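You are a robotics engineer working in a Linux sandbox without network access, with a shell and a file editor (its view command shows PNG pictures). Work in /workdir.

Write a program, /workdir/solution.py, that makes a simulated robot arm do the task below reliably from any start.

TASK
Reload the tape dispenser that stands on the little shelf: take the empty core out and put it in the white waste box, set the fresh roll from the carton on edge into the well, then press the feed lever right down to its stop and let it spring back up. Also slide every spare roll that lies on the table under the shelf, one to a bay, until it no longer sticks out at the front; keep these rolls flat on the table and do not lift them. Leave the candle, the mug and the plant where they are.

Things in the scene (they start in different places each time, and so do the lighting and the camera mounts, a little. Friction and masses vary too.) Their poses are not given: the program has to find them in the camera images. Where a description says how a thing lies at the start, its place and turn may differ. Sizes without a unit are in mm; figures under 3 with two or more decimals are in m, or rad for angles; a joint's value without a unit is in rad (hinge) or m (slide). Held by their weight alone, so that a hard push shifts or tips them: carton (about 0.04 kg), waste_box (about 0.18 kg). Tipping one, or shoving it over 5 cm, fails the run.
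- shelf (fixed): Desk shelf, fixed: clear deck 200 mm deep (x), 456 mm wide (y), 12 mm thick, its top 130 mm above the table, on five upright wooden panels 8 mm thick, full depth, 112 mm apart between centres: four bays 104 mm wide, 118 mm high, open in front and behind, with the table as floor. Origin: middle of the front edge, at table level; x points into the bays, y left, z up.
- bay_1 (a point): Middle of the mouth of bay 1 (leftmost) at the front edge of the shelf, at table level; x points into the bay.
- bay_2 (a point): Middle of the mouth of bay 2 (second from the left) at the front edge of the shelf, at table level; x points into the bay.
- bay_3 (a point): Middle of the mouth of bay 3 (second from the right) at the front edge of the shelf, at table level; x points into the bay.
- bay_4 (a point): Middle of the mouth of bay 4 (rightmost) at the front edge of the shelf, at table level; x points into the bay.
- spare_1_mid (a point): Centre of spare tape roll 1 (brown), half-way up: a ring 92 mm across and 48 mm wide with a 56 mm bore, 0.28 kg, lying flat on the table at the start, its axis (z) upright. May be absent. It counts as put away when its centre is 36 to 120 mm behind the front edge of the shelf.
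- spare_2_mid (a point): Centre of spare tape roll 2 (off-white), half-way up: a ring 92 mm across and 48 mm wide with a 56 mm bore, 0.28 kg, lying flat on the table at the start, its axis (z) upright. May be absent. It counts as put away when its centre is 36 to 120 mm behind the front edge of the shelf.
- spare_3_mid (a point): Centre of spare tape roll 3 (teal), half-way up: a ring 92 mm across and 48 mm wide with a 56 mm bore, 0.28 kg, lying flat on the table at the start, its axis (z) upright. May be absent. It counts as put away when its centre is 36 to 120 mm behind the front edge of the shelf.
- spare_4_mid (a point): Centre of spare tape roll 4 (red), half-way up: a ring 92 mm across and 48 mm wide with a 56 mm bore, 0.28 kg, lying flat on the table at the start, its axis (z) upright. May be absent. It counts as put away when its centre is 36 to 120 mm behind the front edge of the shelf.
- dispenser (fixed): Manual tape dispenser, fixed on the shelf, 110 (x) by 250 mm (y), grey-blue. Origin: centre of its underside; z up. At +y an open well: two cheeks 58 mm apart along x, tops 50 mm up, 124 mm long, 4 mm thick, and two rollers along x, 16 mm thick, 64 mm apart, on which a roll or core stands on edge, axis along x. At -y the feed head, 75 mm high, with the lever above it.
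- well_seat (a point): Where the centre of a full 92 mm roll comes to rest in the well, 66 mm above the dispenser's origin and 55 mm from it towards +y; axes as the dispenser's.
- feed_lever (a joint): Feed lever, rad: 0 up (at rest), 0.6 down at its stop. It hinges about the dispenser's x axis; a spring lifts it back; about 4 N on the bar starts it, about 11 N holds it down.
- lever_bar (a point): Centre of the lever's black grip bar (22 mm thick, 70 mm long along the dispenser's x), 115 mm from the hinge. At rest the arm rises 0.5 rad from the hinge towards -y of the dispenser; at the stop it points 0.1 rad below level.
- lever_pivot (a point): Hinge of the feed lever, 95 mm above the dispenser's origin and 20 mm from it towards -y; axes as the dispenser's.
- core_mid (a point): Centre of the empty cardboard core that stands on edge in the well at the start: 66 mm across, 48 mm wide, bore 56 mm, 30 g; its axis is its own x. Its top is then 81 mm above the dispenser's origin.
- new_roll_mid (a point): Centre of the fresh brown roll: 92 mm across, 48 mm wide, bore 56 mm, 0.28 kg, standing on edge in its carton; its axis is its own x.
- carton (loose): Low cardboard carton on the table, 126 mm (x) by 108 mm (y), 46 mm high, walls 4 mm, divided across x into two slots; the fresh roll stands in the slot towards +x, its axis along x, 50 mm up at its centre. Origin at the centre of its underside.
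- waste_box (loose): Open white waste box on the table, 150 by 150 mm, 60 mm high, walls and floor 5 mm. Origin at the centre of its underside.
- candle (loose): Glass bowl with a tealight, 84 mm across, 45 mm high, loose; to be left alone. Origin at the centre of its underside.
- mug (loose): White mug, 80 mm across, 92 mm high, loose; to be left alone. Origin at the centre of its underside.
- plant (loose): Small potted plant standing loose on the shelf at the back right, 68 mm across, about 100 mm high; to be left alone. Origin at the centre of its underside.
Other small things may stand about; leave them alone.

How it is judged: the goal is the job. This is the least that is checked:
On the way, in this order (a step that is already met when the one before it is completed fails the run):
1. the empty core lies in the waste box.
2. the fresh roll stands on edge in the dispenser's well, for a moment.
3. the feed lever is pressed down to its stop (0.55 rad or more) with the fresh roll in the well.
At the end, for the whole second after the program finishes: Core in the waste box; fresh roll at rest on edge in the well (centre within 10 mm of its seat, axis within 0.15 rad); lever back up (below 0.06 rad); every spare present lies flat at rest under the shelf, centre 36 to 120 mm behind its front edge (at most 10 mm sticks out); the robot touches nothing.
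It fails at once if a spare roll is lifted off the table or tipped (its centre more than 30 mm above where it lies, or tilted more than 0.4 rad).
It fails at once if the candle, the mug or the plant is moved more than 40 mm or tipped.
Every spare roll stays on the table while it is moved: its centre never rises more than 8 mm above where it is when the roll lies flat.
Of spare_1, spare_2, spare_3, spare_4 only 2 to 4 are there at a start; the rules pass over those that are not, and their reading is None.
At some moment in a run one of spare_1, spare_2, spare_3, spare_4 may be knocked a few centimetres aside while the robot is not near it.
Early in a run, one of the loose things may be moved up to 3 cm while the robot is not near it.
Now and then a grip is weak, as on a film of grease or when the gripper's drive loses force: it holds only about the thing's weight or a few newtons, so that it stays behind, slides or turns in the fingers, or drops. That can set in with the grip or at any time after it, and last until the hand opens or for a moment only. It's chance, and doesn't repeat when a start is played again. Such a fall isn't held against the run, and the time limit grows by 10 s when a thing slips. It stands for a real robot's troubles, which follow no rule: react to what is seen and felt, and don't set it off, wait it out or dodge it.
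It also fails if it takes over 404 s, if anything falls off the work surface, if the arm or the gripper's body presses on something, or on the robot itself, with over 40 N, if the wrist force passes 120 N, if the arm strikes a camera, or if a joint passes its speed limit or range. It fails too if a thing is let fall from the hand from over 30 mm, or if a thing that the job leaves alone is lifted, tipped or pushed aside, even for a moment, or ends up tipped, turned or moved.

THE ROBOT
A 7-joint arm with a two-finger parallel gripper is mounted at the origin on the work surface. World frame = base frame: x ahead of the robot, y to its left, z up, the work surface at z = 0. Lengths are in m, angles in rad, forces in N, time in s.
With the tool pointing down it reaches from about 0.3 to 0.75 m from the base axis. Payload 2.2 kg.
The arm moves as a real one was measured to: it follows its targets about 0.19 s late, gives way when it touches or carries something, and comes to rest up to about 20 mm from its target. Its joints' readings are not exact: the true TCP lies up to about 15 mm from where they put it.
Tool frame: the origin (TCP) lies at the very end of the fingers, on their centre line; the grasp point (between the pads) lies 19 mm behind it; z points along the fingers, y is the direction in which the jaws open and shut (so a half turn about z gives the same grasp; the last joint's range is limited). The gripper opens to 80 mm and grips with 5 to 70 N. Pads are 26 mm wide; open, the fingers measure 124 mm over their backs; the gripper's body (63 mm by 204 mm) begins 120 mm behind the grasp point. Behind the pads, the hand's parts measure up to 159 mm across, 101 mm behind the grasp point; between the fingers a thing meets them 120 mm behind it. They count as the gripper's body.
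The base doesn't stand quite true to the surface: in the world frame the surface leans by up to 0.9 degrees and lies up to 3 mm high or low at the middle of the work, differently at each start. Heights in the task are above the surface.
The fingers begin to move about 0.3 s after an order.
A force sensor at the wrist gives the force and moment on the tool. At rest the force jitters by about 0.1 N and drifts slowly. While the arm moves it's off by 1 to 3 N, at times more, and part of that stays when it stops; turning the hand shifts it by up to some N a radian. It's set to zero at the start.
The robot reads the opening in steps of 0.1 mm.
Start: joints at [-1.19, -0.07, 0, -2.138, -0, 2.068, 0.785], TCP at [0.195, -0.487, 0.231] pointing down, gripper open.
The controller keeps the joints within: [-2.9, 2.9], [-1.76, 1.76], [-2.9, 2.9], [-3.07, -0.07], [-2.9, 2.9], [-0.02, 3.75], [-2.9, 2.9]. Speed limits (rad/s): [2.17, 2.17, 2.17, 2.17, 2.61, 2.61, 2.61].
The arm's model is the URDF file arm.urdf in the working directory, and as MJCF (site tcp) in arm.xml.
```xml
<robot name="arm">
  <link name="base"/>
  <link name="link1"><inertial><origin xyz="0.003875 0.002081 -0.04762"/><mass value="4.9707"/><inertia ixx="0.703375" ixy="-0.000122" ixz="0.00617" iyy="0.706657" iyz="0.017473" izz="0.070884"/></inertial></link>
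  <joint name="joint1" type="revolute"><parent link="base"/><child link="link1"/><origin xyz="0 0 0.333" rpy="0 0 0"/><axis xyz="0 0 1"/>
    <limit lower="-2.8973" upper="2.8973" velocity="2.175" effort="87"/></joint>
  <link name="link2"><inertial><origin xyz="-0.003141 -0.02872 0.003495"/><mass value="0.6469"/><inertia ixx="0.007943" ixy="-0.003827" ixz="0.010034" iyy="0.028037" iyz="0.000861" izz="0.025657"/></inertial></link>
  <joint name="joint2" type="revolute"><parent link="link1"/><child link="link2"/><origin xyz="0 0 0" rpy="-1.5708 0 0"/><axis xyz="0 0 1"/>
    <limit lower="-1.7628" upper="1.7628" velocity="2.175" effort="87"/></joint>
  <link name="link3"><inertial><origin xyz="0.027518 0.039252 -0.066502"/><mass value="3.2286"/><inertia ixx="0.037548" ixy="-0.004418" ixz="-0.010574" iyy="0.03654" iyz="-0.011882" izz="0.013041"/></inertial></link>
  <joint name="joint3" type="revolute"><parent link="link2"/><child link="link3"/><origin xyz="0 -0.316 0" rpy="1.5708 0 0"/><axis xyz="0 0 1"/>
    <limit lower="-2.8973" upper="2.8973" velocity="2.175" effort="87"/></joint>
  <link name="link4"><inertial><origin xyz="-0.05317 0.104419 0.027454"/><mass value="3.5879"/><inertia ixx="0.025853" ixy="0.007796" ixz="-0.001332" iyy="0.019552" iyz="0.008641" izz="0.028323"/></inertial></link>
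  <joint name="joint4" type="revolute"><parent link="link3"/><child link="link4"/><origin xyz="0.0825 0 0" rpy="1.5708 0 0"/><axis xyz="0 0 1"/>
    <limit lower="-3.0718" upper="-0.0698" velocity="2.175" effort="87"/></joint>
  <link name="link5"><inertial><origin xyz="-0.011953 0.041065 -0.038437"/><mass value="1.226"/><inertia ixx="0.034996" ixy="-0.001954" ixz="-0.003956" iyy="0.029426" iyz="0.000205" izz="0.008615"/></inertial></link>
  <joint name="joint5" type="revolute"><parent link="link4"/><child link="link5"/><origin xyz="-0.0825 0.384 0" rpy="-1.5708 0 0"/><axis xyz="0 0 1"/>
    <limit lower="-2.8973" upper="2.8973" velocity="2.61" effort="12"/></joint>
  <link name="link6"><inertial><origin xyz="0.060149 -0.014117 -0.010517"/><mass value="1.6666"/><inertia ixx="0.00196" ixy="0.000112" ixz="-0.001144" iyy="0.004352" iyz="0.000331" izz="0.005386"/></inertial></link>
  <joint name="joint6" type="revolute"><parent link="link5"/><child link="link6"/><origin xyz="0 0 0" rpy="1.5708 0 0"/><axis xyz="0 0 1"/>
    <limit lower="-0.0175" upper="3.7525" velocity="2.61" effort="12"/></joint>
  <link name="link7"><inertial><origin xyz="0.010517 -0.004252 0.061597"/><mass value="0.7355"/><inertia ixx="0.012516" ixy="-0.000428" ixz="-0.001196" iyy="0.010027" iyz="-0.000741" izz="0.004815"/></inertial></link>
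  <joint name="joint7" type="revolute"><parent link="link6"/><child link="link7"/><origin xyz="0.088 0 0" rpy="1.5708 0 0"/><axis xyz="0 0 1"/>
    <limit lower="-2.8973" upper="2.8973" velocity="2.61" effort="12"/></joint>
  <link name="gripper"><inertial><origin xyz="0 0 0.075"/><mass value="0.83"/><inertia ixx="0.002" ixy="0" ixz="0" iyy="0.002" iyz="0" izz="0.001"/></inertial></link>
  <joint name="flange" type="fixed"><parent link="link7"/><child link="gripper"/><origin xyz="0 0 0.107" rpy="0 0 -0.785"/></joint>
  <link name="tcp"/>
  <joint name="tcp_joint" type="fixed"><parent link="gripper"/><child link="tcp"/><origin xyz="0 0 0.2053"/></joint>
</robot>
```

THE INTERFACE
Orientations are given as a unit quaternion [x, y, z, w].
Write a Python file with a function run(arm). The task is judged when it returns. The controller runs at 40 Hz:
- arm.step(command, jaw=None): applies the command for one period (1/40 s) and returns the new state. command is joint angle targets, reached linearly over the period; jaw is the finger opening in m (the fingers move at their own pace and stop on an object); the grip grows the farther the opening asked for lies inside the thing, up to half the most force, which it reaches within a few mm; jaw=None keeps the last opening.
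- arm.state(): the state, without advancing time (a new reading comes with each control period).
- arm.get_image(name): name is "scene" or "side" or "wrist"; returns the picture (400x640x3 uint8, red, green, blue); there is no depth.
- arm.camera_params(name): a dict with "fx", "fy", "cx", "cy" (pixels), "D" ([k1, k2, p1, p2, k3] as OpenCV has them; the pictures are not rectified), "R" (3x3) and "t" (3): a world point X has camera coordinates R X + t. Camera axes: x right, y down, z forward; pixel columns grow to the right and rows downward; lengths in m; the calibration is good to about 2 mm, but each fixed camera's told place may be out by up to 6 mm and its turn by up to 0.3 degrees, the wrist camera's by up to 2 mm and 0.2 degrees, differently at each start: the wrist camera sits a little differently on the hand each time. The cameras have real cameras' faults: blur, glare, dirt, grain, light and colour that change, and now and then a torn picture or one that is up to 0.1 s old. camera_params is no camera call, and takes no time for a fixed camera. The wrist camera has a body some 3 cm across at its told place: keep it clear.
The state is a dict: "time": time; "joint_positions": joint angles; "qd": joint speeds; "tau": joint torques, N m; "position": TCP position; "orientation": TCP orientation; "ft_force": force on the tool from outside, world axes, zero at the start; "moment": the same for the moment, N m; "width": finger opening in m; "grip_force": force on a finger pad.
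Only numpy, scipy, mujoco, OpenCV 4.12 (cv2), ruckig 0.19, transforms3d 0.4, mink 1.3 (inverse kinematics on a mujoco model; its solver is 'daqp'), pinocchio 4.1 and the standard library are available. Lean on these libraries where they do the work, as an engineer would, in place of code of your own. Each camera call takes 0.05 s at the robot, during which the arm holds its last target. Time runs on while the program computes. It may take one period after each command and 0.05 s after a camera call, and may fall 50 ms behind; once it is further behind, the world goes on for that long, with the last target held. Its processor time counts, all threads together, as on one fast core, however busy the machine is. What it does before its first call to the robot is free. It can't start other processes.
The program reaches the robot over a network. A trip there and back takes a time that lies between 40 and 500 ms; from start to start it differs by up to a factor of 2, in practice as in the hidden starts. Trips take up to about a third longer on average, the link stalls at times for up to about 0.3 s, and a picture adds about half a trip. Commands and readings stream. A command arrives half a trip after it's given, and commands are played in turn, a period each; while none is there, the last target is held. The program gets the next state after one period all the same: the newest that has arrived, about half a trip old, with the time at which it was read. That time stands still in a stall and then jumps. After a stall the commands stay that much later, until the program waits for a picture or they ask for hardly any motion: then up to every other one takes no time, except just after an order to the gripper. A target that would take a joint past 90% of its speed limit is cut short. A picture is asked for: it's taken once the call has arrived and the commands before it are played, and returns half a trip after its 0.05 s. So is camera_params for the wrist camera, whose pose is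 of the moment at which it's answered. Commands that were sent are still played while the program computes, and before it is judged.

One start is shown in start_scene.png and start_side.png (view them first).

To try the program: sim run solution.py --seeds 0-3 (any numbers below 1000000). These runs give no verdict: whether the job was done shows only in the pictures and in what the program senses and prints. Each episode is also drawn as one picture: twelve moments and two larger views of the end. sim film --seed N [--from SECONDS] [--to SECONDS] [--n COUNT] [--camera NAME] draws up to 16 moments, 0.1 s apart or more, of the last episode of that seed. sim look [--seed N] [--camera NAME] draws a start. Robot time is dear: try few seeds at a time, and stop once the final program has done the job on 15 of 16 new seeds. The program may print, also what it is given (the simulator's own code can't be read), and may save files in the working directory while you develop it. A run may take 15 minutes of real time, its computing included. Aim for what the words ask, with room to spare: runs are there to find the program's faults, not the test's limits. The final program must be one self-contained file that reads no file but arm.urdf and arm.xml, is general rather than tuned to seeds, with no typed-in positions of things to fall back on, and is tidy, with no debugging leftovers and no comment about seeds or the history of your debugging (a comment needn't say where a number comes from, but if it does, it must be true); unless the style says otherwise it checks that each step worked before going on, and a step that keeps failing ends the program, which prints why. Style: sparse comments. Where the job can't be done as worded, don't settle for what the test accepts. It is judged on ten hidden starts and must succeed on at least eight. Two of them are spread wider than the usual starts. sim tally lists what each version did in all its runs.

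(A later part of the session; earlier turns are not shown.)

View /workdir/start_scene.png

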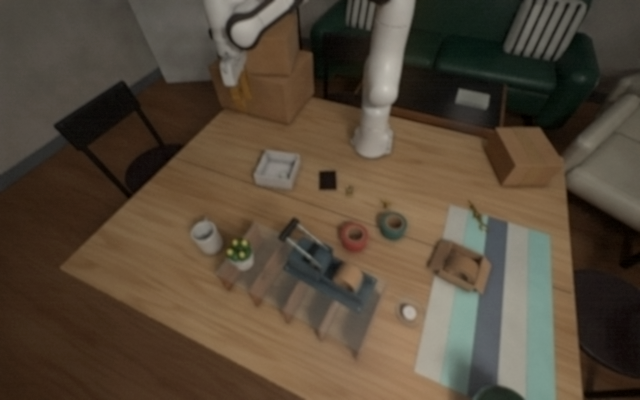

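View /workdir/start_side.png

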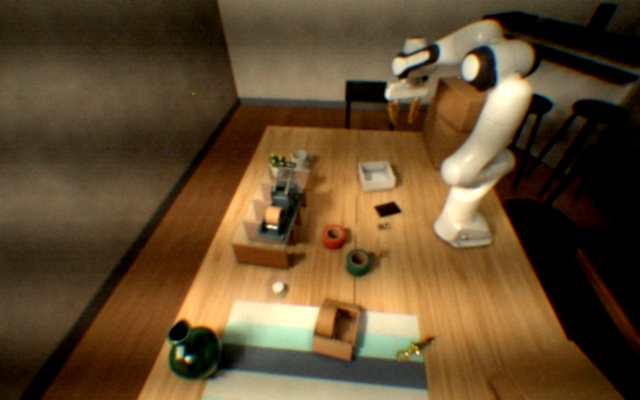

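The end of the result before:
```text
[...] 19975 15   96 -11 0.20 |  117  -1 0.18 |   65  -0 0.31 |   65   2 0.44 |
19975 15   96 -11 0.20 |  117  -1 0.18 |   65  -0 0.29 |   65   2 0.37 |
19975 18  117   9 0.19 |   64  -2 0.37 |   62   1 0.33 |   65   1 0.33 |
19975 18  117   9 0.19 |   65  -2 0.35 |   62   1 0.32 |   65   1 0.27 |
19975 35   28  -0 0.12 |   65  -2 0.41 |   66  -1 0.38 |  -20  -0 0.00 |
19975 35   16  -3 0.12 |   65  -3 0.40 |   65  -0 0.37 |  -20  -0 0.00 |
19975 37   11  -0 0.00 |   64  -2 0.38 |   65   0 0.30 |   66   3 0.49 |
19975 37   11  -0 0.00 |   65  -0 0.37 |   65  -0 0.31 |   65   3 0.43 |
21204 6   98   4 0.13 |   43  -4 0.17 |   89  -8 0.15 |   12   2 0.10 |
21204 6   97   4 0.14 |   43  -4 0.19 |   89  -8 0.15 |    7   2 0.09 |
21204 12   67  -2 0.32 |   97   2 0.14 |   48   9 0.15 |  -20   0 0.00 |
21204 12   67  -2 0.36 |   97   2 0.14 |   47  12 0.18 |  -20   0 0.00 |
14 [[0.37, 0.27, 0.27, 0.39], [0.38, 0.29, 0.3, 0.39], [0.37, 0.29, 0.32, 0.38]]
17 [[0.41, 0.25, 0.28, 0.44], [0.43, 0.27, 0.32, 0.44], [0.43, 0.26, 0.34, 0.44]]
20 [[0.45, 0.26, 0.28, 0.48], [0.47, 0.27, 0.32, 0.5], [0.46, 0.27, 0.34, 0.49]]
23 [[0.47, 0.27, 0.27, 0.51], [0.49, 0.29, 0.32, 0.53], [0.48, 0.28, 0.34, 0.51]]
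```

```bash
cd /workdir/dev; python - <<'E'
from ed import *
f='d_motion.py'
between(f,'    def solve','    def step','''    def solve(self, T, q):
        offsets = self.rig.errors[:7]
        self.config.update(q + offsets)
        self.task.set_target(mink.SE3.from_matrix(inv(self.rig.base()) @ T))
        # Joints 5 and 7 line up when joint 6 is at pi; keep joint 5 still there.
        self.posture.set_cost([0, 0, 0.07, 0, np.interp(q[5], (2.5, 2.9), (0.01, 0.07)), 0, 0])
        for _ in range(2):
            velocity = mink.solve_ik(self.config, [self.task, self.posture], 1.0, "daqp", 1e-5, limits=self.limits)
            self.config.integrate_inplace(velocity, 1.0)
        q = self.config.q - offsets
        if norm((self.rig.hand(q) - T)[:3, 3]) > 0.005 or norm(turn_between(self.rig.hand(q), T)) > 0.3:
            raise Failure(f"the arm cannot reach {T[:3, 3].round(3)}")
        return q

    def joint_path(self, poses, speed):
        path, times = [self.q], [0.0]
        for A, B in itertools.pairwise([self.goal, *poses]):
            shift, turn = (B - A)[:3, 3], turn_between(A, B)
            n = int(max(norm(shift) / 0.015, norm(turn) / 0.06)) + 1
            for i in range(1, n + 1):
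                path.append(self.solve(nudged(A, shift * i / n, turn * i / n), path[-1]))
                times.append(times[-1] + max(norm(shift) / n / speed, np.abs(path[-1] - path[-2]).max() / 1.2, 1e-4))
        return np.array(path), times

''')
between(f,'        poses = np.array([self.goal','        request, timing','        path, times = self.joint_path(poses, speed)\n')
between(f,'            s = np.clip(timing','            self.trim *=','''            self.q = np.array([np.interp(timing.at_time(t)[0][0], times, joint) for joint in path.T])
''')
sub(f,'PostureTask(MODEL, [0, 0, 0.07, 0, 0.07, 0, 0])','PostureTask(MODEL, 0.0)')
sub('a_head.py',', Slerp','')
sub('b_shapes.py','0, 11, 70)\n\n','0, 11, 68)\n\n','0, 11, 70)\nMUG','0, 11, 68)\nMUG','(0, 0, 12), 2, 19, 16','(0, 0, 13), 2, 19, 18')
f='e_task.py'
sub(f,'''    while tilt > 0 and norm(p[:2]) - 0.312 * np.sin(tilt) - 0.088 * np.cos(tilt) < 0.235:
        tilt -= 0.005
''','''    while tilt > 0:
        out = norm(p[:2]) - 0.312 * np.sin(tilt) - 0.088 * np.cos(tilt)
        up = p[2] + 0.312 * np.cos(tilt) - 0.088 * np.sin(tilt) - 0.333
        if out > 0.17 and np.hypot(out, max(up, 0)) > 0.238:
            break
        tilt -= 0.005
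''',
'''        candidates = [refine(views, t, others) for t in plan.candidates(SPARE, [pose()], 7, allowed)]
        for spare in sorted(candidates, key=lambda t: -t.score):
''','''        candidates = plan.candidates(SPARE, [pose()], 9, allowed) + [Thing(SPARE, s.T) for s in self.spares]
        for spare in sorted((refine(views, t, others) for t in candidates), key=lambda t: -t.score):
''','0.068 - reach','0.066 - reach',
'''            if ornament and ornament.score > 0.8 * SEEN:''','''            if ornament and ornament.score > 0.7 * SEEN:''',
'ornament = find(shape, [pose()], 4, vacant)','ornament = find(shape, [pose()], 5, lambda xy: vacant(xy) & (self.depth(xy) < 0.17))',
'''            in_front = (xy - self.shelf.p[:2]) @ self.shelf.T[:2, 0] < 0.02
            return np.all([in_front] +''','''            return np.all([self.depth(xy) < 0.02] +''',
'''    def look(self''','''    def depth(self, xy):
        return (xy - self.shelf.p[:2]) @ self.shelf.T[:2, 0]

    def look(self''')
between(f,'    def check_dispenser','    # ---- spares','''    def check_lever(self):
        views = [self.look(viewpoint(apply(self.dispenser.T, lever_bar(0)), across(self.dispenser.T), 0.25)),
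                 self.robot.picture()]
        angle = max(np.arange(-0.04, LEVER_STOP, 0.01),
                    key=lambda a: support(views, Thing(BAR, self.dispenser.T @ pose(lever_bar(a)))))
        if angle > 0.055:
            raise Failure("the lever has not sprung back up")

''')
sub(f,'check_dispenser','check_lever')
between(f,'    def spare_in_bay','    def update_loose','''    def spare_in_bay(self, views, bay):
        fits = [refine(views, Thing(SPARE, self.shelf.T @ pose((x, bay, 0))), [self.shelf, self.dispenser],
                       reaches=(5, 3, 2, 1.5)) for x in np.arange(-0.026, 0.11, 0.011)]
        fits = [s for s in fits if abs(self.shelf.local(s.p)[1] - bay) < 0.018]
        return max(fits, key=lambda s: s.score, default=None)

''')
sub(f,'''self.finish_bay([self.look(self.facing_bays(bay))], bay)''','''self.finish_bay([self.look(self.facing_bays(bay))], bay, True)''',
'def finish_bay(self, views, bay)','def finish_bay(self, views, bay, expected)',
'''            if not spare or self.shelf.local(spare.p)[0] > 0.049:
                return bool(spare)
''','''            if not spare or spare.score < (0.18 if expected else 0.27):
                return False
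            if self.depth(spare.p[:2]) > 0.049:
                return True
            if spare.score < 0.27:
                return False
''')
between(f,'    def stow_spares','\n\ndef run','''    def scan_table(self):
        self.robot.rise(0.24)
        self.spares = []
        self.update_loose(self.sweep([-0.5, 0.0, 0.5], 0.42))

    def all_stowed(self):
        return not self.spares and len(BAYS_Y) - len(self.bays) >= self.spare_count

    def stow_spares(self):
        for _ in range(2 * self.spare_count + 2):
            if not self.spares and not self.all_stowed():
                self.scan_table()
            if not self.spares or not self.bays:
                return
            self.stow_next()

    def check_bays(self):
        empty = []
        for pair in (BAYS_Y[:2], BAYS_Y[2:]):
            views = [self.look(self.facing_bays(np.mean(pair))), self.robot.picture()]
            empty += [b for b in pair if not self.finish_bay(views, b, b not in self.bays)]
        self.bays = empty

    def clear_table(self, thorough):
        for attempt in range(ATTEMPTS):
            self.scan_table()
            self.spare_count = min(len(BAYS_Y), max(self.spare_count, len(self.spares)))
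            if thorough or attempt:
                self.check_bays()
            self.stow_spares()
            if self.all_stowed():
                return
        raise Failure("not every spare roll could be put under the shelf")
''')
sub(f,'job.stow_spares()','job.clear_table(thorough=False)','job.check_spares()','job.clear_table(thorough=True)',
'''        return Router(self.shelf, self.spares, obstacles''','''        spares = sorted(self.spares, key=lambda s: -s.score)[:len(self.bays)]
        return Router(self.shelf, spares, obstacles''','''        if not 0 < len(self.spares) <= len(self.bays):
''','''        if not self.spares:
''')
between(f,'    def pick','    def lost','''    def headroom(self, T):
        """Least distance from the hand's body and camera to the shelf and the dispenser."""
        body = [(x, y, -0.139) for x in (-0.032, 0.032) for y in (-0.102, 0, 0.102)]
        points = apply(T, [*body, (0.09, -0.013, -0.17), (0, -0.08, -0.12), (0, 0.08, -0.12)])
        blocks = [(self.shelf, (0, -0.228, 0), (0.2, 0.228, DECK)),
                  (self.dispenser, (-0.05, -0.135, 0), (0.05, -0.005, 0.165)),
                  (self.dispenser, (-0.035, -0.01, 0), (0.035, 0.12, 0.05))]
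        return min(norm(t.local(points) - np.clip(t.local(points), low, high)).min() for t, low, high in blocks)

    def roomy(self, grasps):
        for T in grasps:
            if self.headroom(T) > 0.008 and self.robot.reaches(T):
                return T
        raise Failure("a dropped ring lies where the hand cannot get at it")

    def grasp_for(self, ring):
        """An upright ring is taken by its faces, a core that lies flat across its diameter."""
        if lies_flat(ring):
            p, yaws = ring.p, [across(self.shelf.T), bearing(ring.p)]
        else:
            p, yaws = ring.p + UP * (0.007 if ring.shape is CORE else 0.005), [across(ring.T), across(ring.T) - np.pi]
        return self.roomy(tool(p, yaw, tilt) for tilt in (0, 0.35) for yaw in yaws)

    def grip(self, grasp, opening, thickness, weight):
        """Close on a ring and lift it; False if it did not come along."""
        robot = self.robot
        above = grasp @ pose((0, 0, -0.06))
        robot.jaw = opening
        robot.move(above)
        robot.settle()
        gripped = robot.follow([grasp], 0.08, robot.guard(8))
        if gripped:
            robot.settle()
            robot.set_jaw(thickness - 0.018)
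            gripped = abs(robot.width - thickness) < 0.008 and robot.state["grip_force"] > 25
        if gripped:
            robot.load = UP * weight
            robot.rise(grasp[2, 3] + 0.075, 0.1)
        else:
            robot.set_jaw(opening)
            robot.move(above, 0.1)
        robot.rest()
        return gripped and not self.lost()

    def pick(self, ring):
        return self.grip(self.grasp_for(ring), OPEN, 0.066 if lies_flat(ring) else 0.048, WEIGHT[ring.shape])

''')
sub(f,'''RADIUS = {CORE: 0.033, ROLL: 0.046}
''','''RADIUS = {CORE: 0.033, ROLL: 0.046}
WEIGHT = {CORE: 0.3, ROLL: 2.7}
''','''class Job:''','''def lies_flat(ring):
    return abs(ring.T[2, 0]) > 0.7


class Job:''')
sub('d_motion.py','''    def step''','''    def reaches(self, T):
        try:
            return norm(turn_between(self.rig.hand(self.joint_path([T], 1)[0][-1]), T)) < 0.1
        except Failure:
            return False

    def step''')
between(f,'    def held','    def discard_core','''    def held(self, views, shape):
        """The ring between the fingers, where the pictures show it."""
        hand = self.robot.hand
        turn = (0, np.pi / 2) if self.robot.width > 0.056 else (np.pi / 2, 0)
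        guesses = [Thing(shape, hand @ pose((x, 0, z), *turn)) for x in (0, -0.01, 0.01) for z in (0.005, 0.022)]
        return self.best(views, guesses, (), spread=(0.01, 0.01, 0.01, 0, 0, 0.01), reaches=(8, 6, 4, 2, 1.5))

    def let_go(self):
        robot = self.robot
        robot.load = np.zeros(3)
        robot.set_jaw(np.clip(robot.width + 0.016, 0.068, OPEN))
        robot.rise(robot.goal[2, 3] + 0.085, 0.15)
        robot.jaw = OPEN

''')
sub(f,'''            if self.pick(core) and self.lower_into_box():
                self.let_go(0.16)
                if self.core_in_box():
                    return
            else:
                self.let_go(0.25)
''','''            lowered = self.pick(core) and self.lower_into_box()
            self.let_go()
            if lowered and self.core_in_box():
                return
''','self.let_go(0.28)','self.let_go()',
'''        T = tool(self.box.p + UP * (0.039 + robot''','''        rest = 0.005 + (0.024 if lies_flat(core) else RADIUS[CORE])
        T = tool(self.box.p + UP * (rest + robot''',
'''            lifted = self.pick(roll)
''','''            if lies_flat(roll):
                roll = self.stand_up(roll)
            if not roll or lies_flat(roll):
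                continue
            lifted = self.pick(roll)
''','''            if not roll:
                continue
            if lies_flat(roll):''','''            if roll and lies_flat(roll):''')
between(f,'    def search','    def roll_in_carton','''    def search(self, shape):
        """Look over the table and the deck for a ring that was dropped."""
        self.robot.rise(SAFE_Z)
        views = self.sweep([-0.8, -0.4, 0.0, 0.4, 0.8])
        plan = Plan(views, (0.48, 0), (0.34, 0.7))
        found = [(self.find_ring(views, shape, plan, 0.0, lambda xy: clearance(self.shelf, xy) > 0), 0.0),
                 (self.find_ring(views, shape, plan, DECK, lambda xy: clearance(self.shelf, xy) == 0), DECK)]
        ring, floor = max(found, key=lambda f: f[0].score if f[0] else 0)
        return ring and self.close_look(shape, ring.p, floor)

    def close_look(self, shape, p, floor):
        self.robot.jaw = OPEN
        views = [self.look(leaning((*0.85 * p[:2], SAFE_Z), bearing(p), 0.1)), self.robot.picture()]
        return self.find_ring(views, shape, Plan(views, p[:2], (0.18, 0.18)), floor,
                              lambda xy: (norm(xy - p[:2]) < 0.1) & ((clearance(self.shelf, xy) > 0) != bool(floor)))

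    def stand_up(self, roll):
        """Pinch the wall of a roll that fell flat and set it on edge in front of the shelf."""
        robot, yaw = self.robot, bearing(roll.p)
        walls = [apply(pose(roll.p, yaw), (0, side * 0.035, 0.012)) for side in (1, -1)]
        grasp = self.roomy(tool(p, yaw, tilt) @ pose((0, 0, 0.016)) for tilt in (-0.3, 0.3) for p in walls)
        if not self.grip(grasp, 0.046, 0.024, WEIGHT[ROLL]):
            self.let_go()
            return None
        in_hand = inv(grasp) @ roll.T
        side = -np.sign(grasp[2, 0])
        middle = self.shelf.local((self.box.p + self.carton.p) / 2)[1]
        spot = apply(self.shelf.T, (-0.14 + min(in_hand[1, 3], 0), middle + 0.06 * side, 0))
        T = tool(spot, heading(self.shelf.T) + np.pi / 2, 1.2 * side) @ pose(-in_hand[:3, 3])
        T = nudged(T, -UP * apply(T @ in_hand, ROLL.points)[:, 2].min())
        robot.rise(0.12)
        robot.move(tool(spot + UP * max(robot.goal[2, 3], 0.2), bearing(spot)), 0.25)
        robot.move(tool(T[:3, 3] + UP * 0.15, heading(self.shelf.T) + np.pi / 2), 0.25)
        robot.move(nudged(T, UP * 0.04), 0.1)
        robot.settle(0.004)
        robot.follow([nudged(T, -UP * 0.003)], 0.03, robot.guard(5))
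        robot.load = np.zeros(3)
        robot.set_jaw(0.046)
        robot.move(nudged(T @ pose((0, 0, -0.05)), -UP * 0.01), 0.06)
        robot.rise(0.15)
        robot.move(tool(T[:3, 3] + UP * 0.2, heading(self.shelf.T) + np.pi / 2))
        return self.close_look(ROLL, spot, 0.0)

''')
sub('trace.py',"if name=='relocate': ex=desc(a[1])","if name=='relocate':\n            ex=desc(a[1])\n            if r: return r"," stand_up'"," stand_up grip'","inspect_well pick held","inspect_well held","if name in('pick',","if name in('grip','stand_up',")
E
sh build.sh; cd ..; python dev/traced.py; time sim run dev/traced.py --seeds 1-4,7-10
```

```text
seed 1: ran (156.35 s, 18.48 s of it while the program computed)
  peaks (forces smoothed over 0.04 s; joint_speed as a share of its limit): {'wrist_N': 19.51, 'joint_speed': 0.55}
  printed:
    10 p4 find_spares [(484 16 0 y0.000 s0.72) (399 -142 0 y0.000 s0.57)] 
    10 p4 find_spares [(484 15 0 y0.000 s0.76) (399 -144 0 y0.000 s0.56)] 
    32 p6 survey - [(555 -31 0 y0.074 s0.60) (612 11 130 y0.052 s0.60) (346 277 0 y-0.116 s0.75) (442 -285 0 y0.065 s0.60) (609 66 178 y0.051 s0.00) (484 15 0 y0.003 s0.76) (399 -143 0 y-0.001 s0.56) (618 -378 0 y-0.000 s0.75) (652 355 0 y0.001 s0.49)][ 0.  10.1  4.3 -2.1  7.4 -2.9 20.  -0.4  2.2 -2.5  0.6  2.8 -0.3 -4.4  0.7 -7.7]
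    40 p9 find_spares [(484 15 0 y0.000 s0.77) (398 -144 0 y0.000 s0.58)] 
    42 p10 find_spares [(484 15 0 y0.000 s0.73) (398 -144 0 y0.000 s0.51)] 
    48 p10 drag -  dF [3.3 2.1 3. ] w 12.0 g 0
    50 p11 find_spares [(501 18 0 y-0.001 s0.67) (397 -144 0 y-0.000 s0.44)] 
    56 p11 push - [-50.3  52.8   0. ](555 -31 0 y0.074 s0.55) dF [2.3 1.5 1.6] w 30.0 g 0
    58 p12 spare_in_bay (604 33 0 y0.074 s0.56) [53.4 60.9  0. ]
    61 p13 find_spares [(399 -144 0 y0.000 s0.57)] 
    70 p13 drag -  dF [2.6 2.2 2.8] w 12.0 g 0
    72 p14 find_spares [(509 -91 0 y-0.000 s0.58)] 
    78 p14 push - [-50.3 -56.4   0. ](555 -31 0 y0.075 s0.62) dF [3.4 1.9 1.1] w 30.0 g 0
    80 p15 spare_in_bay (622 -81 0 y0.075 s0.53) [ 63.3 -54.5   0. ]
    84 p16 inspect_well (609 66 180 y0.051 s0.77) [ 0.4 54.8 48. ](611 11 132 y0.055 s0.68)
    91 p16 grip True  dF [2.2 1.8 2.2] w 45.9 g 35
    95 p18 held (336 218 225 y-0.099 s0.76) [-1.  -0.1 11.6]
    99 p18 lower_into_box True  dF [2.6 2.9 2. ] w 45.9 g 35
    102 p19 find_ring (347 277 35 y3.029 s0.65) 
    107 p21 roll_in_carton (473 -284 50 y0.087 s0.81) 
    114 p21 grip True  dF [1.2 2.7 3.6] w 46.3 g 35
    119 p23 held (609 67 273 y0.046 s0.67) [-1.5 -1.1  3.5]
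    124 p23 lower_into_well -  dF [2.8 3.2 2.1] w 46.3 g 35
    128 p24 inspect_well (609 65 198 y0.060 s0.75) [ 0.1 54.3 66. ](612 11 132 y0.054 s0.67)
    138 p25 press_lever -  dF [ 1.7  2.8 19.4] w 24.0 g 0
    148 p30 find_spares [] 
    151 p32 spare_in_bay (607 136 0 y0.075 s0.14) [ 65.4 163.4   0. ]
    151 p32 spare_in_bay (603 33 0 y0.075 s0.52) [53.4 60.6  0. ]
    154 p34 spare_in_bay (622 -81 0 y0.075 s0.58) [ 63.2 -54.7   0. ]
    154 p34 spare_in_bay (564 -197 0 y0.075 s0.11) [  -2.9 -165.7    0. ]
    Done.
    log 16228
seed 2: ran (179.63 s, 20.21 s of it while the program computed)
  peaks (forces smoothed over 0.04 s; joint_speed as a share of its limit): {'wrist_N': 19.41, 'joint_speed': 0.47}
  printed:
    10 p4 find_spares [(432 -203 0 y-0.000 s0.79) (406 130 0 y0.000 s0.74) (445 -76 0 y0.000 s0.59)] 
    10 p4 find_spares [(434 -203 0 y0.000 s0.84) (407 131 0 y-0.000 s0.74) (446 -76 0 y0.000 s0.60)] 
    31 p6 survey - [(515 -125 0 y-0.065 s0.49) (580 -74 130 y-0.170 s0.57) (394 -465 0 y-0.154 s0.74) (441 317 0 y0.146 s0.54) (588 -19 178 y-0.159 s0.00) (434 -201 0 y0.001 s0.84) (406 133 0 y-0.002 s0.74) (447 -74 0 y-0.001 s0.60) (594 -457 0 y0.000 s0.63) (549 452 0 y0.001 s0.47)][ 0.  11.3  2.8 -2.3  8.5 -2.5 15.7  0.5  0.  -1.2  1.2  1.5 -0.3  5.8 -6.7  6.1]
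    40 p9 find_spares [(434 -201 0 y-0.000 s0.79) (407 133 0 y0.000 s0.75) (447 -74 0 y0.000 s0.63)] 
    42 p10 find_spares [(434 -201 0 y-0.000 s0.74) (407 134 0 y0.000 s0.71) (448 -74 0 y-0.000 s0.59)] 
    48 p10 drag -  dF [2.1 2.3 3.7] w 12.0 g 0
    50 p11 find_spares [(434 -201 0 y0.000 s0.71) (407 134 0 y0.001 s0.65) (470 -67 0 y-0.001 s0.55)] 
    56 p11 push - [-49.4  54.8   0. ](515 -125 0 y-0.065 s0.48) dF [2.5 1.3 1.6] w 30.0 g 0
    58 p12 spare_in_bay (585 -76 0 y-0.065 s0.32) [65.8 53.2  0. ]
    60 p13 find_spares [(434 -201 0 y-0.000 s0.82) (377 171 0 y-0.000 s0.56)] 
    67 p13 drag -  dF [2.7 1.9 2.1] w 12.0 g 0
    68 p14 find_spares [(463 -178 0 y0.000 s0.74)] 
    74 p14 push - [-48.5 -56.3   0. ](515 -125 0 y-0.067 s0.39) dF [2.1 1.8 1.6] w 30.0 g 0
    76 p15 spare_in_bay (576 -185 0 y-0.067 s0.36) [ 64.4 -56.2   0. ]
    83 p18 find_spares [(377 169 0 y0.000 s0.75)] 
    85 p19 find_spares [(377 170 0 y-0.000 s0.75)] 
    94 p19 drag -  dF [2.1 2.9 2.4] w 12.0 g 0
    96 p20 find_spares [(478 47 0 y-0.001 s0.64)] 
    102 p20 push - [-48.5 169.4   0. ](515 -125 0 y-0.068 s0.41) dF [2.  1.4 2.4] w 30.0 g 0
    104 p21 spare_in_bay (593 37 0 y-0.068 s0.34) [ 66.6 167.3   0. ]
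    109 p22 inspect_well (588 -20 179 y-0.170 s0.70) [-1.  55.4 48. ](580 -75 131 y-0.170 s0.66)
    116 p22 grip True  dF [1.5 3.4 2.6] w 45.9 g 35
    121 p24 held (384 -525 223 y-0.159 s0.78) [-0.8 -0.8 10.2]
    125 p24 lower_into_box True  dF [2.9 3.1 2.7] w 45.9 g 35
    129 p25 find_ring (392 -465 33 y2.986 s0.79) 
    134 p27 roll_in_carton (471 321 50 y0.145 s0.74) 
    141 p27 grip True  dF [1.1 2.9 5. ] w 46.3 g 35
    144 p29 held (588 -22 272 y-0.184 s0.77) [-0.8 -1.1  4. ]
    149 p29 lower_into_well -  dF [2.  3.  3.3] w 46.3 g 35
    153 p30 inspect_well (589 -21 198 y-0.172 s0.70) [-0.2 54.2 66. ](580 -75 132 y-0.169 s0.61)
    162 p31 press_lever -  dF [ 1.7  3.3 19.7] w 24.0 g 0
    171 p36 find_spares [] 
    175 p38 spare_in_bay (593 38 0 y-0.068 s0.37) [ 66.4 167.6   0. ]
    175 p38 spare_in_bay (585 -76 0 y-0.068 s0.31) [67.1 53.6  0. ]
    178 p40 spare_in_bay (575 -185 0 y-0.068 s0.42) [ 64.3 -55.4   0. ]
    178 p40 spare_in_bay (520 -294 0 y-0.068 s0.04) [  17.1 -168.2    0. ]
    Done.
    log 22328
seed 3: ran (234.25 s, 23.11 s of it while the program computed)
  peaks (forces smoothed over 0.04 s; joint_speed as a share of its limit): {'wrist_N': 16.79, 'joint_speed': 0.54}
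  printed:
    10 p4 find_spares [(446 -184 0 y-0.000 s0.76) (433 -6 0 y0.000 s0.72) (421 119 0 y0.000 s0.67) (427 -295 0 y0.000 s0.62)] 
    10 p4 find_spares [(446 -184 0 y0.000 s0.84) (434 -5 0 y0.000 s0.78) (421 119 0 y0.000 s0.70) (427 -296 0 y0.000 s0.69)] 
    31 p6 survey - [(554 -38 0 y0.012 s0.54) (612 2 130 y-0.070 s0.61) (387 319 0 y-0.102 s0.69) (377 -470 0 y0.120 s0.54) (616 57 178 y-0.066 s0.00) (446 -185 0 y0.001 s0.84) (434 -6 0 y-0.001 s0.78) (421 119 0 y0.002 s0.70) (427 -297 0 y0.002 s0.69) (653 -357 0 y-0.000 s0.71) (656 384 0 y0.002 s0.53)][-0.   2.8  1.1 -8.3  7.3 -2.1 19.   0.8  1.3 -0.2 -0.1 -0.  -0.2 12.  -5.  18.1]
    40 p9 find_spares [(434 -6 0 y0.000 s0.76) (422 119 0 y0.000 s0.70) (447 -173 0 y0.000 s0.63) (410 -264 0 y0.000 s0.37)] 
    43 p10 find_spares [(447 -173 0 y0.000 s0.72) (434 -7 0 y0.000 s0.69) (422 118 0 y0.000 s0.68)] 
    51 p10 drag -  dF [2.4 2.3 2.2] w 12.0 g 0
    52 p11 find_spares [(503 130 0 y-0.001 s0.61) (434 -7 0 y0.001 s0.60)] 
    59 p11 push - [-49.  168.8   0. ](554 -38 0 y0.013 s0.52) dF [2.2 1.5 1.4] w 30.0 g 0
    60 p12 spare_in_bay (615 129 0 y0.013 s0.33) [ 63.1 166.4   0. ]
    63 p13 find_spares [(447 -173 0 y0.000 s0.75) (434 -7 0 y0.001 s0.71) (410 -263 0 y0.000 s0.64)] 
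    70 p13 drag -  dF [3.3 2.6 2.6] w 12.0 g 0
    72 p14 find_spares [(447 -173 0 y-0.000 s0.67) (506 17 0 y-0.001 s0.66)] 
    78 p14 push - [-48.4  54.7   0. ](555 -38 0 y0.012 s0.55) dF [2.1 1.6 1.9] w 30.0 g 0
    80 p15 spare_in_bay (619 19 0 y0.012 s0.32) [64.7 55.6  0. ]
    82 p16 find_spares [(447 -173 0 y-0.000 s0.83) (410 -263 0 y0.000 s0.67)] 
    90 p16 drag -  dF [1.7 2.1 2.9] w 12.0 g 0
    91 p17 find_spares [(506 -95 0 y0.000 s0.76) (409 -264 0 y0.001 s0.57)] 
    97 p17 push - [-49.4 -57.2   0. ](554 -37 0 y0.013 s0.53) dF [2.7 1.5 2. ] w 30.0 g 0
    99 p18 spare_in_bay (619 -94 0 y0.013 s0.55) [ 64.3 -57.2   0. ]
    102 p19 find_spares [(410 -264 0 y-0.000 s0.66)] 
    109 p19 drag -  dF [1.9 2.3 2.4] w 12.0 g 0
    111 p20 find_spares [(508 -206 0 y0.013 s0.58)] 
    117 p20 push - [ -48.3 -168.3    0. ](554 -37 0 y0.013 s0.47) dF [2.2 1.6 1.5] w 30.0 g 0
    119 p21 spare_in_bay (619 -204 0 y0.013 s0.33) [  62.9 -167.     0. ]
    124 p22 inspect_well (616 58 180 y-0.061 s0.69) [ 0.7 54.9 48. ](612 3 132 y-0.069 s0.67)
    132 p22 grip False  dF [1.7 1.4 2.1] w 80.0 g 0
    135 p23 inspect_well (617 58 180 y-0.063 s0.72) [ 1.1 54.8 48. ](612 3 132 y-0.069 s0.68)
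    142 p23 grip True  dF [1.2 3.3 2.6] w 45.7 g 35
    145 p25 held (380 260 226 y-0.108 s0.83) [-0.6  0.3 10. ]
    149 p25 lower_into_box True  dF [3.6 3.1 2.8] w 45.7 g 35
    153 p26 find_ring (338 311 41 y3.075 s0.50) 
    158 p28 roll_in_carton (407 -466 50 y0.139 s0.80) 
    167 p28 grip False  dF [1.7 2.  3.6] w 80.0 g 0
    171 p30 roll_in_carton (408 -466 50 y0.140 s0.81) 
    180 p30 grip False  dF [1.6 2.2 1.6] w 80.0 g 0
    184 p32 roll_in_carton (408 -466 50 y0.141 s0.79) 
    191 p32 grip True  dF [1.9 1.8 3.9] w 46.3 g 35
    197 p34 held (617 58 271 y-0.077 s0.80) [-1.4  0.4  4.2]
    201 p34 lower_into_well -  dF [3.1 3.4 2.5] w 46.3 g 35
    205 p35 inspect_well (614 58 198 y-0.075 s0.66) [-1.5 54.4 66. ](612 3 132 y-0.070 s0.62)
    216 p36 press_lever -  dF [ 1.6  2.5 16.8] w 24.0 g 0
    225 p41 find_spares [] 
    229 p43 spare_in_bay (615 130 0 y0.013 s0.36) [ 63.3 166.1   0. ]
    229 p43 spare_in_bay (619 19 0 y0.013 s0.38) [65.6 55.4  0. ]
    232 p45 spare_in_bay (619 -93 0 y0.013 s0.49) [ 64.4 -56.7   0. ]
    232 p45 spare_in_bay (619 -203 0 y0.013 s0.34) [  63.  -166.8    0. ]
    Done.
    log 21204
seed 4: ran (193.27 s, 19.98 s of it while the program computed)
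  peaks (forces smoothed over 0.04 s; joint_speed as a share of its limit): {'wrist_N': 19.28, 'joint_speed': 0.58}
  printed:
    11 p4 find_spares [(430 79 0 y0.000 s0.81) (494 -24 0 y0.000 s0.74) (516 164 0 y0.000 s0.67)] 
    11 p4 find_spares [(430 79 0 y0.000 s0.81) (494 -24 0 y0.000 s0.74) (516 165 0 y0.000 s0.67)] 
    34 p6 survey - [(621 -100 0 y-0.064 s0.50) (685 -68 130 y-0.145 s0.58) (435 449 0 y0.057 s0.77) (416 -320 0 y-0.058 s0.55) (693 -14 178 y-0.128 s0.00) (429 80 0 y0.001 s0.81) (493 -22 0 y0.007 s0.74) (515 166 0 y0.000 s0.67) (634 -459 0 y0.000 s0.61) (676 362 0 y0.001 s0.53)][-0.  10.7  5.  -2.7  8.4 -2.3 20.  -0.9  0.7 -0.4  0.3  0.5  0.  -2.5  2.6 -6.5]
    43 p9 find_spares [(429 80 0 y0.000 s0.85) (493 -23 0 y0.000 s0.73) (515 166 0 y-0.000 s0.67)] 
    46 p10 find_spares [(429 80 0 y0.000 s0.86) (493 -23 0 y0.000 s0.69) (516 167 0 y0.000 s0.65)] 
    54 p10 drag -  dF [2.  2.5 2.7] w 12.0 g 0
    56 p11 find_spares [(430 80 0 y0.000 s0.66) (568 -154 0 y-0.001 s0.58)] 
    63 p11 push - [-50.4 -56.3   0. ](622 -101 0 y-0.067 s0.52) dF [2.8 1.7 1.6] w 30.0 g 0
    65 p12 spare_in_bay (682 -160 0 y-0.067 s0.40) [ 63.8 -55.1   0. ]
    68 p13 find_spares [(429 80 0 y0.000 s0.84) (515 166 0 y0.000 s0.68)] 
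    77 p13 drag -  dF [2.9 2.9 3.1] w 12.0 g 0
    79 p14 find_spares [(574 -41 0 y0.000 s0.77) (516 167 0 y-0.000 s0.61)] 
    85 p14 push - [-51.3  56.5   0. ](622 -100 0 y-0.068 s0.54) dF [4.2 1.8 2.4] w 30.0 g 0
    87 p15 spare_in_bay (689 -48 0 y-0.068 s0.46) [63.4 57.   0. ]
    90 p16 find_spares [(515 165 0 y-0.000 s0.66)] 
    97 p16 drag -  dF [2.3 2.5 2.3] w 12.0 g 0
    99 p17 find_spares [(583 71 0 y-0.000 s0.57)] 
    106 p17 push - [-49.6 168.3   0. ](621 -100 0 y-0.069 s0.51) dF [2.7 1.7 2.2] w 30.0 g 0
    108 p18 spare_in_bay (696 62 0 y-0.069 s0.32) [ 63.9 166.7   0. ]
    113 p19 inspect_well (693 -14 179 y-0.142 s0.75) [ 0.9 55.3 48. ](685 -69 131 y-0.144 s0.70)
    121 p19 grip True  dF [1.4 2.5 2.1] w 45.9 g 35
    125 p21 held (435 390 225 y0.057 s0.82) [-1.2 -0.3  9.7]
    129 p21 lower_into_box True  dF [2.7 2.7 3.3] w 45.9 g 35
    134 p22 find_ring (385 436 32 y-0.019 s0.46) 
    139 p24 roll_in_carton (446 -322 50 y-0.062 s0.71) 
    147 p24 grip True  dF [2.4 1.6 4.4] w 46.3 g 35
    152 p26 held (692 -13 271 y-0.158 s0.74) [-1.1 -0.8  4.5]
    157 p26 lower_into_well -  dF [2.9 2.5 2.6] w 46.3 g 35
    161 p27 inspect_well (692 -15 198 y-0.143 s0.72) [-0.1 54.2 66. ](685 -68 132 y-0.142 s0.66)
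    173 p28 press_lever -  dF [ 2.6  2.4 19.7] w 24.0 g 0
    183 p33 find_spares [] 
    188 p35 spare_in_bay (695 62 0 y-0.069 s0.35) [ 62.8 166.8   0. ]
    188 p35 spare_in_bay (689 -48 0 y-0.069 s0.46) [63.7 56.7  0. ]
    191 p37 spare_in_bay (721 -160 0 y-0.069 s0.41) [103.9 -53.1   0. ]
    191 p37 spare_in_bay (629 -268 0 y-0.069 s0.09) [  19.8 -167.4    0. ]
    Done.
    log 16621
seed 7: ran (204.41 s, 23.66 s of it while the program computed)
  peaks (forces smoothed over 0.04 s; joint_speed as a share of its limit): {'wrist_N': 19.28, 'joint_speed': 0.56}
  printed:
    10 p4 find_spares [(382 -294 0 y-0.000 s0.77) (475 -88 0 y0.000 s0.75) (485 70 0 y0.000 s0.73) (473 225 0 y-0.000 s0.66)] 
    10 p4 find_spares [(385 -295 0 y0.000 s0.79) (478 -87 0 y0.000 s0.76) (487 71 0 y0.000 s0.75) (475 227 0 y0.000 s0.67)] 
    32 p6 survey - [(564 118 0 y-0.052 s0.52) (627 178 130 y0.028 s0.60) (410 437 0 y0.235 s0.71) (484 -428 0 y0.063 s0.60) (627 234 178 y0.042 s0.00) (382 -298 0 y0.001 s0.79) (477 -91 0 y0.004 s0.76) (487 67 0 y0.003 s0.75) (477 223 0 y0.001 s0.67) (662 -330 0 y-0.002 s0.75) (659 447 0 y0.001 s0.46)][  0.    4.3  -3.9  -4.    6.8  -4.   22.    0.7   2.5  -0.4   1.1   1.7  -0.2   7.5 -14.8  16.1]
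    40 p9 find_spares [(477 -91 0 y0.000 s0.78) (329 -325 0 y-0.000 s0.75) (487 68 0 y0.000 s0.75) (477 223 0 y0.000 s0.68)] 
    44 p10 find_spares [(487 67 0 y0.000 s0.69) (476 222 0 y-0.000 s0.68) (477 -92 0 y0.000 s0.65)] 
    52 p10 drag -  dF [2.1 2.8 2.9] w 12.0 g 0
    54 p11 find_spares [(525 286 0 y-0.000 s0.58)] 
    60 p11 push - [-47.7 165.    0. ](564 118 0 y-0.053 s0.52) dF [1.7 1.7 1.4] w 30.0 g 0
    62 p12 spare_in_bay (637 280 0 y-0.053 s0.52) [ 64.3 165.    0. ]
    65 p13 find_spares [(477 -91 0 y0.000 s0.75) (487 68 0 y0.000 s0.72) (328 -326 0 y-0.000 s0.55)] 
    71 p13 drag -  dF [2.2 1.8 2.5] w 12.0 g 0
    73 p14 find_spares [(478 -92 0 y0.001 s0.68) (512 65 0 y-0.001 s0.61)] 
    79 p14 push - [-50.2 -55.3   0. ](565 118 0 y-0.052 s0.48) dF [3.  1.5 1.6] w 30.0 g 0
    80 p15 spare_in_bay (626 56 0 y-0.052 s0.29) [ 63.8 -58.6   0. ]
    83 p16 find_spares [(478 -91 0 y0.001 s0.76) (329 -325 0 y-0.000 s0.75)] 
    90 p16 drag -  dF [2.1 3.  2.8] w 12.0 g 0
    91 p17 find_spares [(507 -48 0 y-0.000 s0.72)] 
    97 p17 push - [ -49.9 -168.9    0. ](566 118 0 y-0.052 s0.47) dF [2.4 1.7 2. ] w 30.0 g 0
    99 p18 spare_in_bay (621 -56 0 y-0.052 s0.42) [  64.3 -170.3    0. ]
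    102 p19 find_spares [(330 -325 0 y0.000 s0.82)] 
    116 p19 drag -  dF [3.2 3.6 2.7] w 12.0 g 0
    117 p20 relocate False (659 447 0 y0.001 s0.37)
    117 p20 find_spares [(520 174 0 y0.000 s0.78)] 
    123 p20 push - [-47.5  53.2   0. ](564 118 0 y-0.055 s0.51) dF [2.6 1.6 1.9] w 30.0 g 0
    125 p21 spare_in_bay (631 169 0 y-0.055 s0.40) [63.5 53.9  0. ]
    130 p22 inspect_well (627 234 181 y0.029 s0.73) [ 1.  54.7 48. ](627 180 133 y0.029 s0.65)
    137 p22 grip True  dF [1.9 1.9 1.7] w 45.9 g 35
    140 p24 held (421 384 224 y0.235 s0.82) [0.  0.8 9.9]
    144 p24 lower_into_box True  dF [2.6 1.9 2. ] w 45.9 g 35
    148 p25 find_ring (365 421 44 y0.208 s0.50) 
    153 p27 roll_in_carton (514 -425 50 y0.042 s0.63) 
    161 p27 grip True  dF [3.5 1.2 3.7] w 46.3 g 35
    167 p29 held (627 235 273 y0.023 s0.75) [-0.4  0.9  3.9]
    172 p29 lower_into_well -  dF [2.5 2.7 2.6] w 46.3 g 35
    176 p30 inspect_well (625 234 199 y0.021 s0.63) [-1.3 54.5 66. ](627 180 133 y0.028 s0.63)
    187 p31 press_lever -  dF [ 2.3  2.3 19.7] w 24.0 g 0
    196 p36 find_spares [] 
    199 p38 spare_in_bay (637 280 0 y-0.055 s0.45) [ 63.8 165.9   0. ]
    199 p38 spare_in_bay (631 169 0 y-0.055 s0.39) [63.4 54.1  0. ]
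    202 p40 spare_in_bay (626 56 0 y-0.055 s0.30) [ 65.4 -59.    0. ]
    202 p40 spare_in_bay (620 -55 0 y-0.055 s0.38) [  65.2 -169.7    0. ]
    Done.
    log 20886
seed 8: ran (171.95 s, 20.82 s of it while the program computed)
  peaks (forces smoothed over 0.04 s; joint_speed as a share of its limit): {'wrist_N': 17.17, 'joint_speed': 0.46}
  printed:
    10 p4 find_spares [(407 285 0 y0.000 s0.71) (427 -28 0 y0.000 s0.69)] 
    10 p4 find_spares [(407 285 0 y-0.000 s0.72) (428 -28 0 y0.000 s0.72)] 
    34 p6 survey - [(497 89 0 y0.041 s0.51) (559 128 130 y0.013 s0.64) (427 482 0 y0.069 s0.70) (356 -402 0 y-0.039 s0.60) (556 183 178 y0.013 s0.00) (407 285 0 y0.001 s0.72) (427 -29 0 y0.002 s0.72) (610 -362 0 y-0.001 s0.68) (588 498 0 y0.001 s0.48)][-0.   8.3 -4.5 -8.3  8.8 -0.6 14.3  0.2  0.9 -1.  -0.3  2.3 -0.5  2.2  1.2  0.7]
    42 p9 find_spares [(434 48 0 y0.000 s0.75) (407 285 0 y-0.000 s0.71)] 
    44 p10 find_spares [(407 287 0 y0.000 s0.70) (433 48 0 y-0.000 s0.69)] 
    51 p10 drag -  dF [1.9 2.5 1.9] w 12.0 g 0
    52 p11 find_spares [(452 33 0 y0.041 s0.61) (406 286 0 y0.000 s0.53)] 
    59 p11 push - [-47.  -53.7   0. ](497 89 0 y0.042 s0.45) dF [2.  1.7 1.6] w 30.0 g 0
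    61 p12 spare_in_bay (581 39 0 y0.042 s0.25) [ 82.3 -54.    0. ]
    63 p13 find_spares [(406 283 0 y-0.000 s0.69)] 
    70 p13 drag -  dF [1.8 1.9 2.8] w 12.0 g 0
    71 p14 find_spares [(442 256 0 y-0.000 s0.58)] 
    78 p14 push - [-48.5 170.2   0. ](497 87 0 y0.040 s0.47) dF [2.1 1.7 1.8] w 30.0 g 0
    79 p15 spare_in_bay (554 258 0 y0.040 s0.32) [ 64.2 168.2   0. ]
    85 p16 inspect_well (556 183 179 y-0.007 s0.73) [-1.6 55.2 48. ](559 128 131 y0.014 s0.69)
    93 p16 grip False  dF [1.9 3.2 2. ] w 80.0 g 0
    97 p17 inspect_well (556 182 179 y0.001 s0.71) [-1.7 54.9 48. ](559 128 131 y0.014 s0.68)
    104 p17 grip True  dF [1.5 2.  2.1] w 45.7 g 35
    107 p19 held (427 421 222 y0.070 s0.81) [-1.5 -0.6 11.7]
    112 p19 lower_into_box True  dF [2.7 2.4 2.8] w 45.7 g 35
    116 p20 find_ring (431 451 33 y0.118 s0.42) 
    121 p22 roll_in_carton (383 -403 50 y-0.076 s0.76) 
    129 p22 grip True  dF [1.8 1.9 3.7] w 46.3 g 35
    135 p24 held (559 183 269 y0.016 s0.68) [-0.9 -0.5  7.2]
    139 p24 lower_into_well -  dF [2.9 2.9 2.2] w 46.3 g 35
    143 p25 inspect_well (557 182 197 y0.010 s0.71) [-1.3 54.3 66. ](559 127 131 y0.014 s0.63)
    153 p26 press_lever -  dF [ 1.8  2.6 17.3] w 24.0 g 0
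    163 p31 find_spares [] 
    167 p33 spare_in_bay (555 259 0 y0.040 s0.33) [ 65.1 169.1   0. ]
    167 p33 spare_in_bay (596 150 0 y0.040 s0.17) [101.9  58.5   0. ]
    170 p35 spare_in_bay (552 32 0 y0.040 s0.25) [ 53.2 -58.    0. ]
    170 p35 spare_in_bay (522 -80 0 y0.040 s0.07) [  18.8 -168.2    0. ]
    Done.
    log 20454
seed 9: ran (171.32 s, 18.07 s of it while the program computed)
  peaks (forces smoothed over 0.04 s; joint_speed as a share of its limit): {'wrist_N': 17.4, 'joint_speed': 0.56}
  printed:
    10 p4 find_spares [(457 48 0 y0.000 s0.80) (490 -153 0 y0.000 s0.74)] 
    10 p4 find_spares [(457 48 0 y0.000 s0.84) (489 -153 0 y0.000 s0.75)] 
    31 p6 survey - [(596 -47 0 y0.044 s0.53) (656 21 130 y0.145 s0.55) (363 -382 0 y0.121 s0.67) (417 443 0 y0.483 s0.52) (645 76 178 y0.141 s0.00) (457 48 0 y0.002 s0.84) (489 -153 0 y0.002 s0.75) (694 -342 0 y0.002 s0.72) (703 329 0 y0.001 s0.50)][-0.  10.7  0.7 -1.9  7.6 -2.9 18.2 -1.   0.1 -1.7  0.7  0.5 -0.  -1.5  4.1 -4.5]
    39 p9 find_spares [(457 48 0 y0.000 s0.86) (489 -153 0 y0.000 s0.74)] 
    42 p10 find_spares [(457 49 0 y0.000 s0.83) (489 -153 0 y0.000 s0.69)] 
    49 p10 drag -  dF [2.1 1.9 2.8] w 12.0 g 0
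    51 p11 find_spares [(456 48 0 y0.000 s0.73) (430 -103 0 y-0.000 s0.61)] 
    53 p12 find_spares [(456 48 0 y0.000 s0.84) (430 -104 0 y0.000 s0.67)] 
    61 p12 drag -  dF [2.5 3.  2.1] w 12.0 g 0
    62 p13 find_spares [(456 48 0 y0.001 s0.73) (547 -105 0 y-0.001 s0.60)] 
    69 p13 push - [-50.8 -56.5   0. ](596 -47 0 y0.043 s0.46) dF [3.6 1.8 2.1] w 30.0 g 0
    71 p14 spare_in_bay (660 -98 0 y0.043 s0.30) [ 62.3 -54.1   0. ]
    73 p15 find_spares [(456 48 0 y-0.000 s0.83)] 
    80 p15 drag -  dF [2.3 1.6 3.2] w 12.0 g 0
    82 p16 find_spares [(544 8 0 y0.043 s0.74)] 
    88 p16 push - [-49.4  56.5   0. ](596 -47 0 y0.043 s0.47) dF [2.1 1.2 1.7] w 30.0 g 0
    90 p17 spare_in_bay (657 11 0 y0.043 s0.43) [63.6 55.3  0. ]
    95 p18 inspect_well (646 75 180 y0.147 s0.72) [-1.8 54.4 48. ](655 21 132 y0.145 s0.62)
    102 p18 grip True  dF [1.5 2.8 1.9] w 45.9 g 35
    107 p20 held (370 -442 222 y0.115 s0.72) [-0.8  0.1 10.4]
    112 p20 lower_into_box True  dF [3.  2.6 2.6] w 45.9 g 35
    116 p21 find_ring (363 -380 36 y0.113 s0.71) 
    121 p23 roll_in_carton (443 461 50 y0.495 s0.79) 
    129 p23 grip True  dF [1.4 2.4 3.8] w 46.3 g 35
    132 p25 held (647 76 272 y0.148 s0.67) [ 0.2 -0.5  4.6]
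    137 p25 lower_into_well -  dF [3.6 3.7 2.7] w 46.3 g 35
    141 p26 inspect_well (647 75 198 y0.142 s0.64) [-0.4 54.2 66. ](655 21 132 y0.144 s0.55)
    152 p27 press_lever -  dF [ 2.   3.3 17.7] w 24.0 g 0
    162 p32 find_spares [] 
    166 p34 spare_in_bay (679 130 0 y0.043 s0.08) [ 91.2 172.7   0. ]
    166 p34 spare_in_bay (657 11 0 y0.043 s0.44) [63.7 55.2  0. ]
    169 p36 spare_in_bay (660 -98 0 y0.043 s0.30) [ 62.1 -54.3   0. ]
    169 p36 spare_in_bay (703 -207 0 y0.043 s0.08) [ 100.3 -164.6    0. ]
    Done.
    log 20195
seed 10: ran (185.27 s, 20.44 s of it while the program computed)
  peaks (forces smoothed over 0.04 s; joint_speed as a share of its limit): {'wrist_N': 17.82, 'joint_speed': 0.56}
  printed:
    10 p4 find_spares [(423 -85 0 y0.000 s0.78) (465 -240 0 y0.000 s0.74) (490 19 0 y0.000 s0.71)] 
    10 p4 find_spares [(424 -86 0 y0.000 s0.82) (466 -241 0 y0.000 s0.78) (491 18 0 y0.001 s0.75)] 
    32 p6 survey - [(566 -34 0 y-0.058 s0.49) (629 -15 130 y0.026 s0.59) (387 431 0 y0.200 s0.76) (491 -441 0 y0.372 s0.54) (627 40 178 y0.027 s0.00) (423 -87 0 y0.002 s0.82) (466 -242 0 y0.003 s0.78) (491 17 0 y0.007 s0.75) (621 -340 0 y-0.000 s0.78) (646 380 0 y0.002 s0.54)][-0.  10.3  1.8 -2.9  7.3 -2.9 19.8 -0.1  2.1 -2.6 -0.7  2.6 -0.3 -2.  -6.4 -3.1]
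    40 p9 find_spares [(424 -87 0 y0.000 s0.81) (508 -250 0 y-0.000 s0.75) (491 17 0 y0.000 s0.74)] 
    43 p10 find_spares [(423 -87 0 y0.000 s0.77) (508 -250 0 y0.000 s0.72) (491 17 0 y-0.000 s0.70)] 
    49 p10 drag -  dF [3.3 2.6 1.6] w 12.0 g 0
    51 p11 find_spares [(423 -87 0 y0.000 s0.69) (520 25 0 y-0.001 s0.61) (508 -252 0 y0.000 s0.49)] 
    57 p11 push - [-49.3  55.6   0. ](566 -34 0 y-0.059 s0.50) dF [1.9 1.8 1.3] w 30.0 g 0
    59 p12 spare_in_bay (634 19 0 y-0.059 s0.42) [64.8 56.6  0. ]
    61 p13 find_spares [(423 -87 0 y0.000 s0.83) (508 -250 0 y0.000 s0.72)] 
    68 p13 drag -  dF [2.  2.2 2. ] w 12.0 g 0
    70 p14 find_spares [(513 -88 0 y-0.058 s0.76) (508 -250 0 y0.001 s0.63)] 
    76 p14 push - [-50.4 -57.3   0. ](566 -34 0 y-0.058 s0.46) dF [2.7 1.5 1.9] w 30.0 g 0
    78 p15 spare_in_bay (627 -96 0 y-0.058 s0.41) [ 64.4 -58.5   0. ]
    80 p16 find_spares [(508 -250 0 y-0.000 s0.70)] 
    87 p16 drag -  dF [2.6 2.9 2.8] w 12.0 g 0
    89 p17 find_spares [(506 -199 0 y-0.001 s0.66)] 
    95 p17 push - [ -50.  -168.6    0. ](566 -34 0 y-0.058 s0.43) dF [1.8 1.4 1.9] w 30.0 g 0
    97 p18 spare_in_bay (620 -206 0 y-0.058 s0.40) [  63.2 -168.6    0. ]
    102 p19 inspect_well (627 40 179 y0.035 s0.70) [-0.3 54.9 48. ](629 -15 131 y0.028 s0.65)
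    110 p19 grip False  dF [1.9 2.  1.6] w 80.0 g 0
    113 p20 inspect_well (627 40 180 y0.027 s0.70) [-0.7 54.4 48. ](629 -15 132 y0.029 s0.68)
    120 p20 grip True  dF [2.4 2.2 1.9] w 46.0 g 27
    124 p22 held (396 375 224 y0.202 s0.83) [-0.6 -0.  11.1]
    128 p22 lower_into_box True  dF [2.5 2.4 2.9] w 46.0 g 27
    132 p23 find_ring (340 477 14 y1.833 s0.42) 
    137 p25 roll_in_carton (519 -428 50 y0.377 s0.75) 
    145 p25 grip True  dF [2.1 1.7 5.1] w 46.3 g 35
    149 p27 held (629 39 269 y0.024 s0.85) [-4.3  0.   5.6]
    154 p27 lower_into_well -  dF [3.  2.6 3.5] w 46.3 g 35
    158 p28 inspect_well (626 39 198 y0.018 s0.72) [-1.5 53.9 66. ](629 -15 132 y0.028 s0.63)
    168 p29 press_lever -  dF [ 1.6  2.9 17.7] w 24.0 g 0
    177 p34 find_spares [] 
    180 p36 spare_in_bay (595 131 0 y-0.058 s0.12) [ 19.2 166.6   0. ]
    180 p36 spare_in_bay (634 19 0 y-0.058 s0.42) [64.9 56.9  0. ]
    183 p38 spare_in_bay (627 -96 0 y-0.058 s0.43) [ 64.5 -58.2   0. ]
    183 p38 spare_in_bay (620 -206 0 y-0.058 s0.45) [  63.3 -168.6    0. ]
    Done.
    log 20806
seed 1 drawn, picture: /workdir/pics/film_23_1.png
seed 2 drawn, picture: /workdir/pics/film_23_2.png
seed 3 drawn, picture: /workdir/pics/film_23_3.png
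seed 4 drawn, picture: /workdir/pics/film_23_4.png
seed 7 drawn, picture: /workdir/pics/film_23_7.png
seed 8 drawn, picture: /workdir/pics/film_23_8.png
seed 9 drawn, picture: /workdir/pics/film_23_9.png
seed 10 drawn, picture: /workdir/pics/film_23_10.png
8 run

real	7m24.828s
user	0m0.025s
sys	0m0.000s
```

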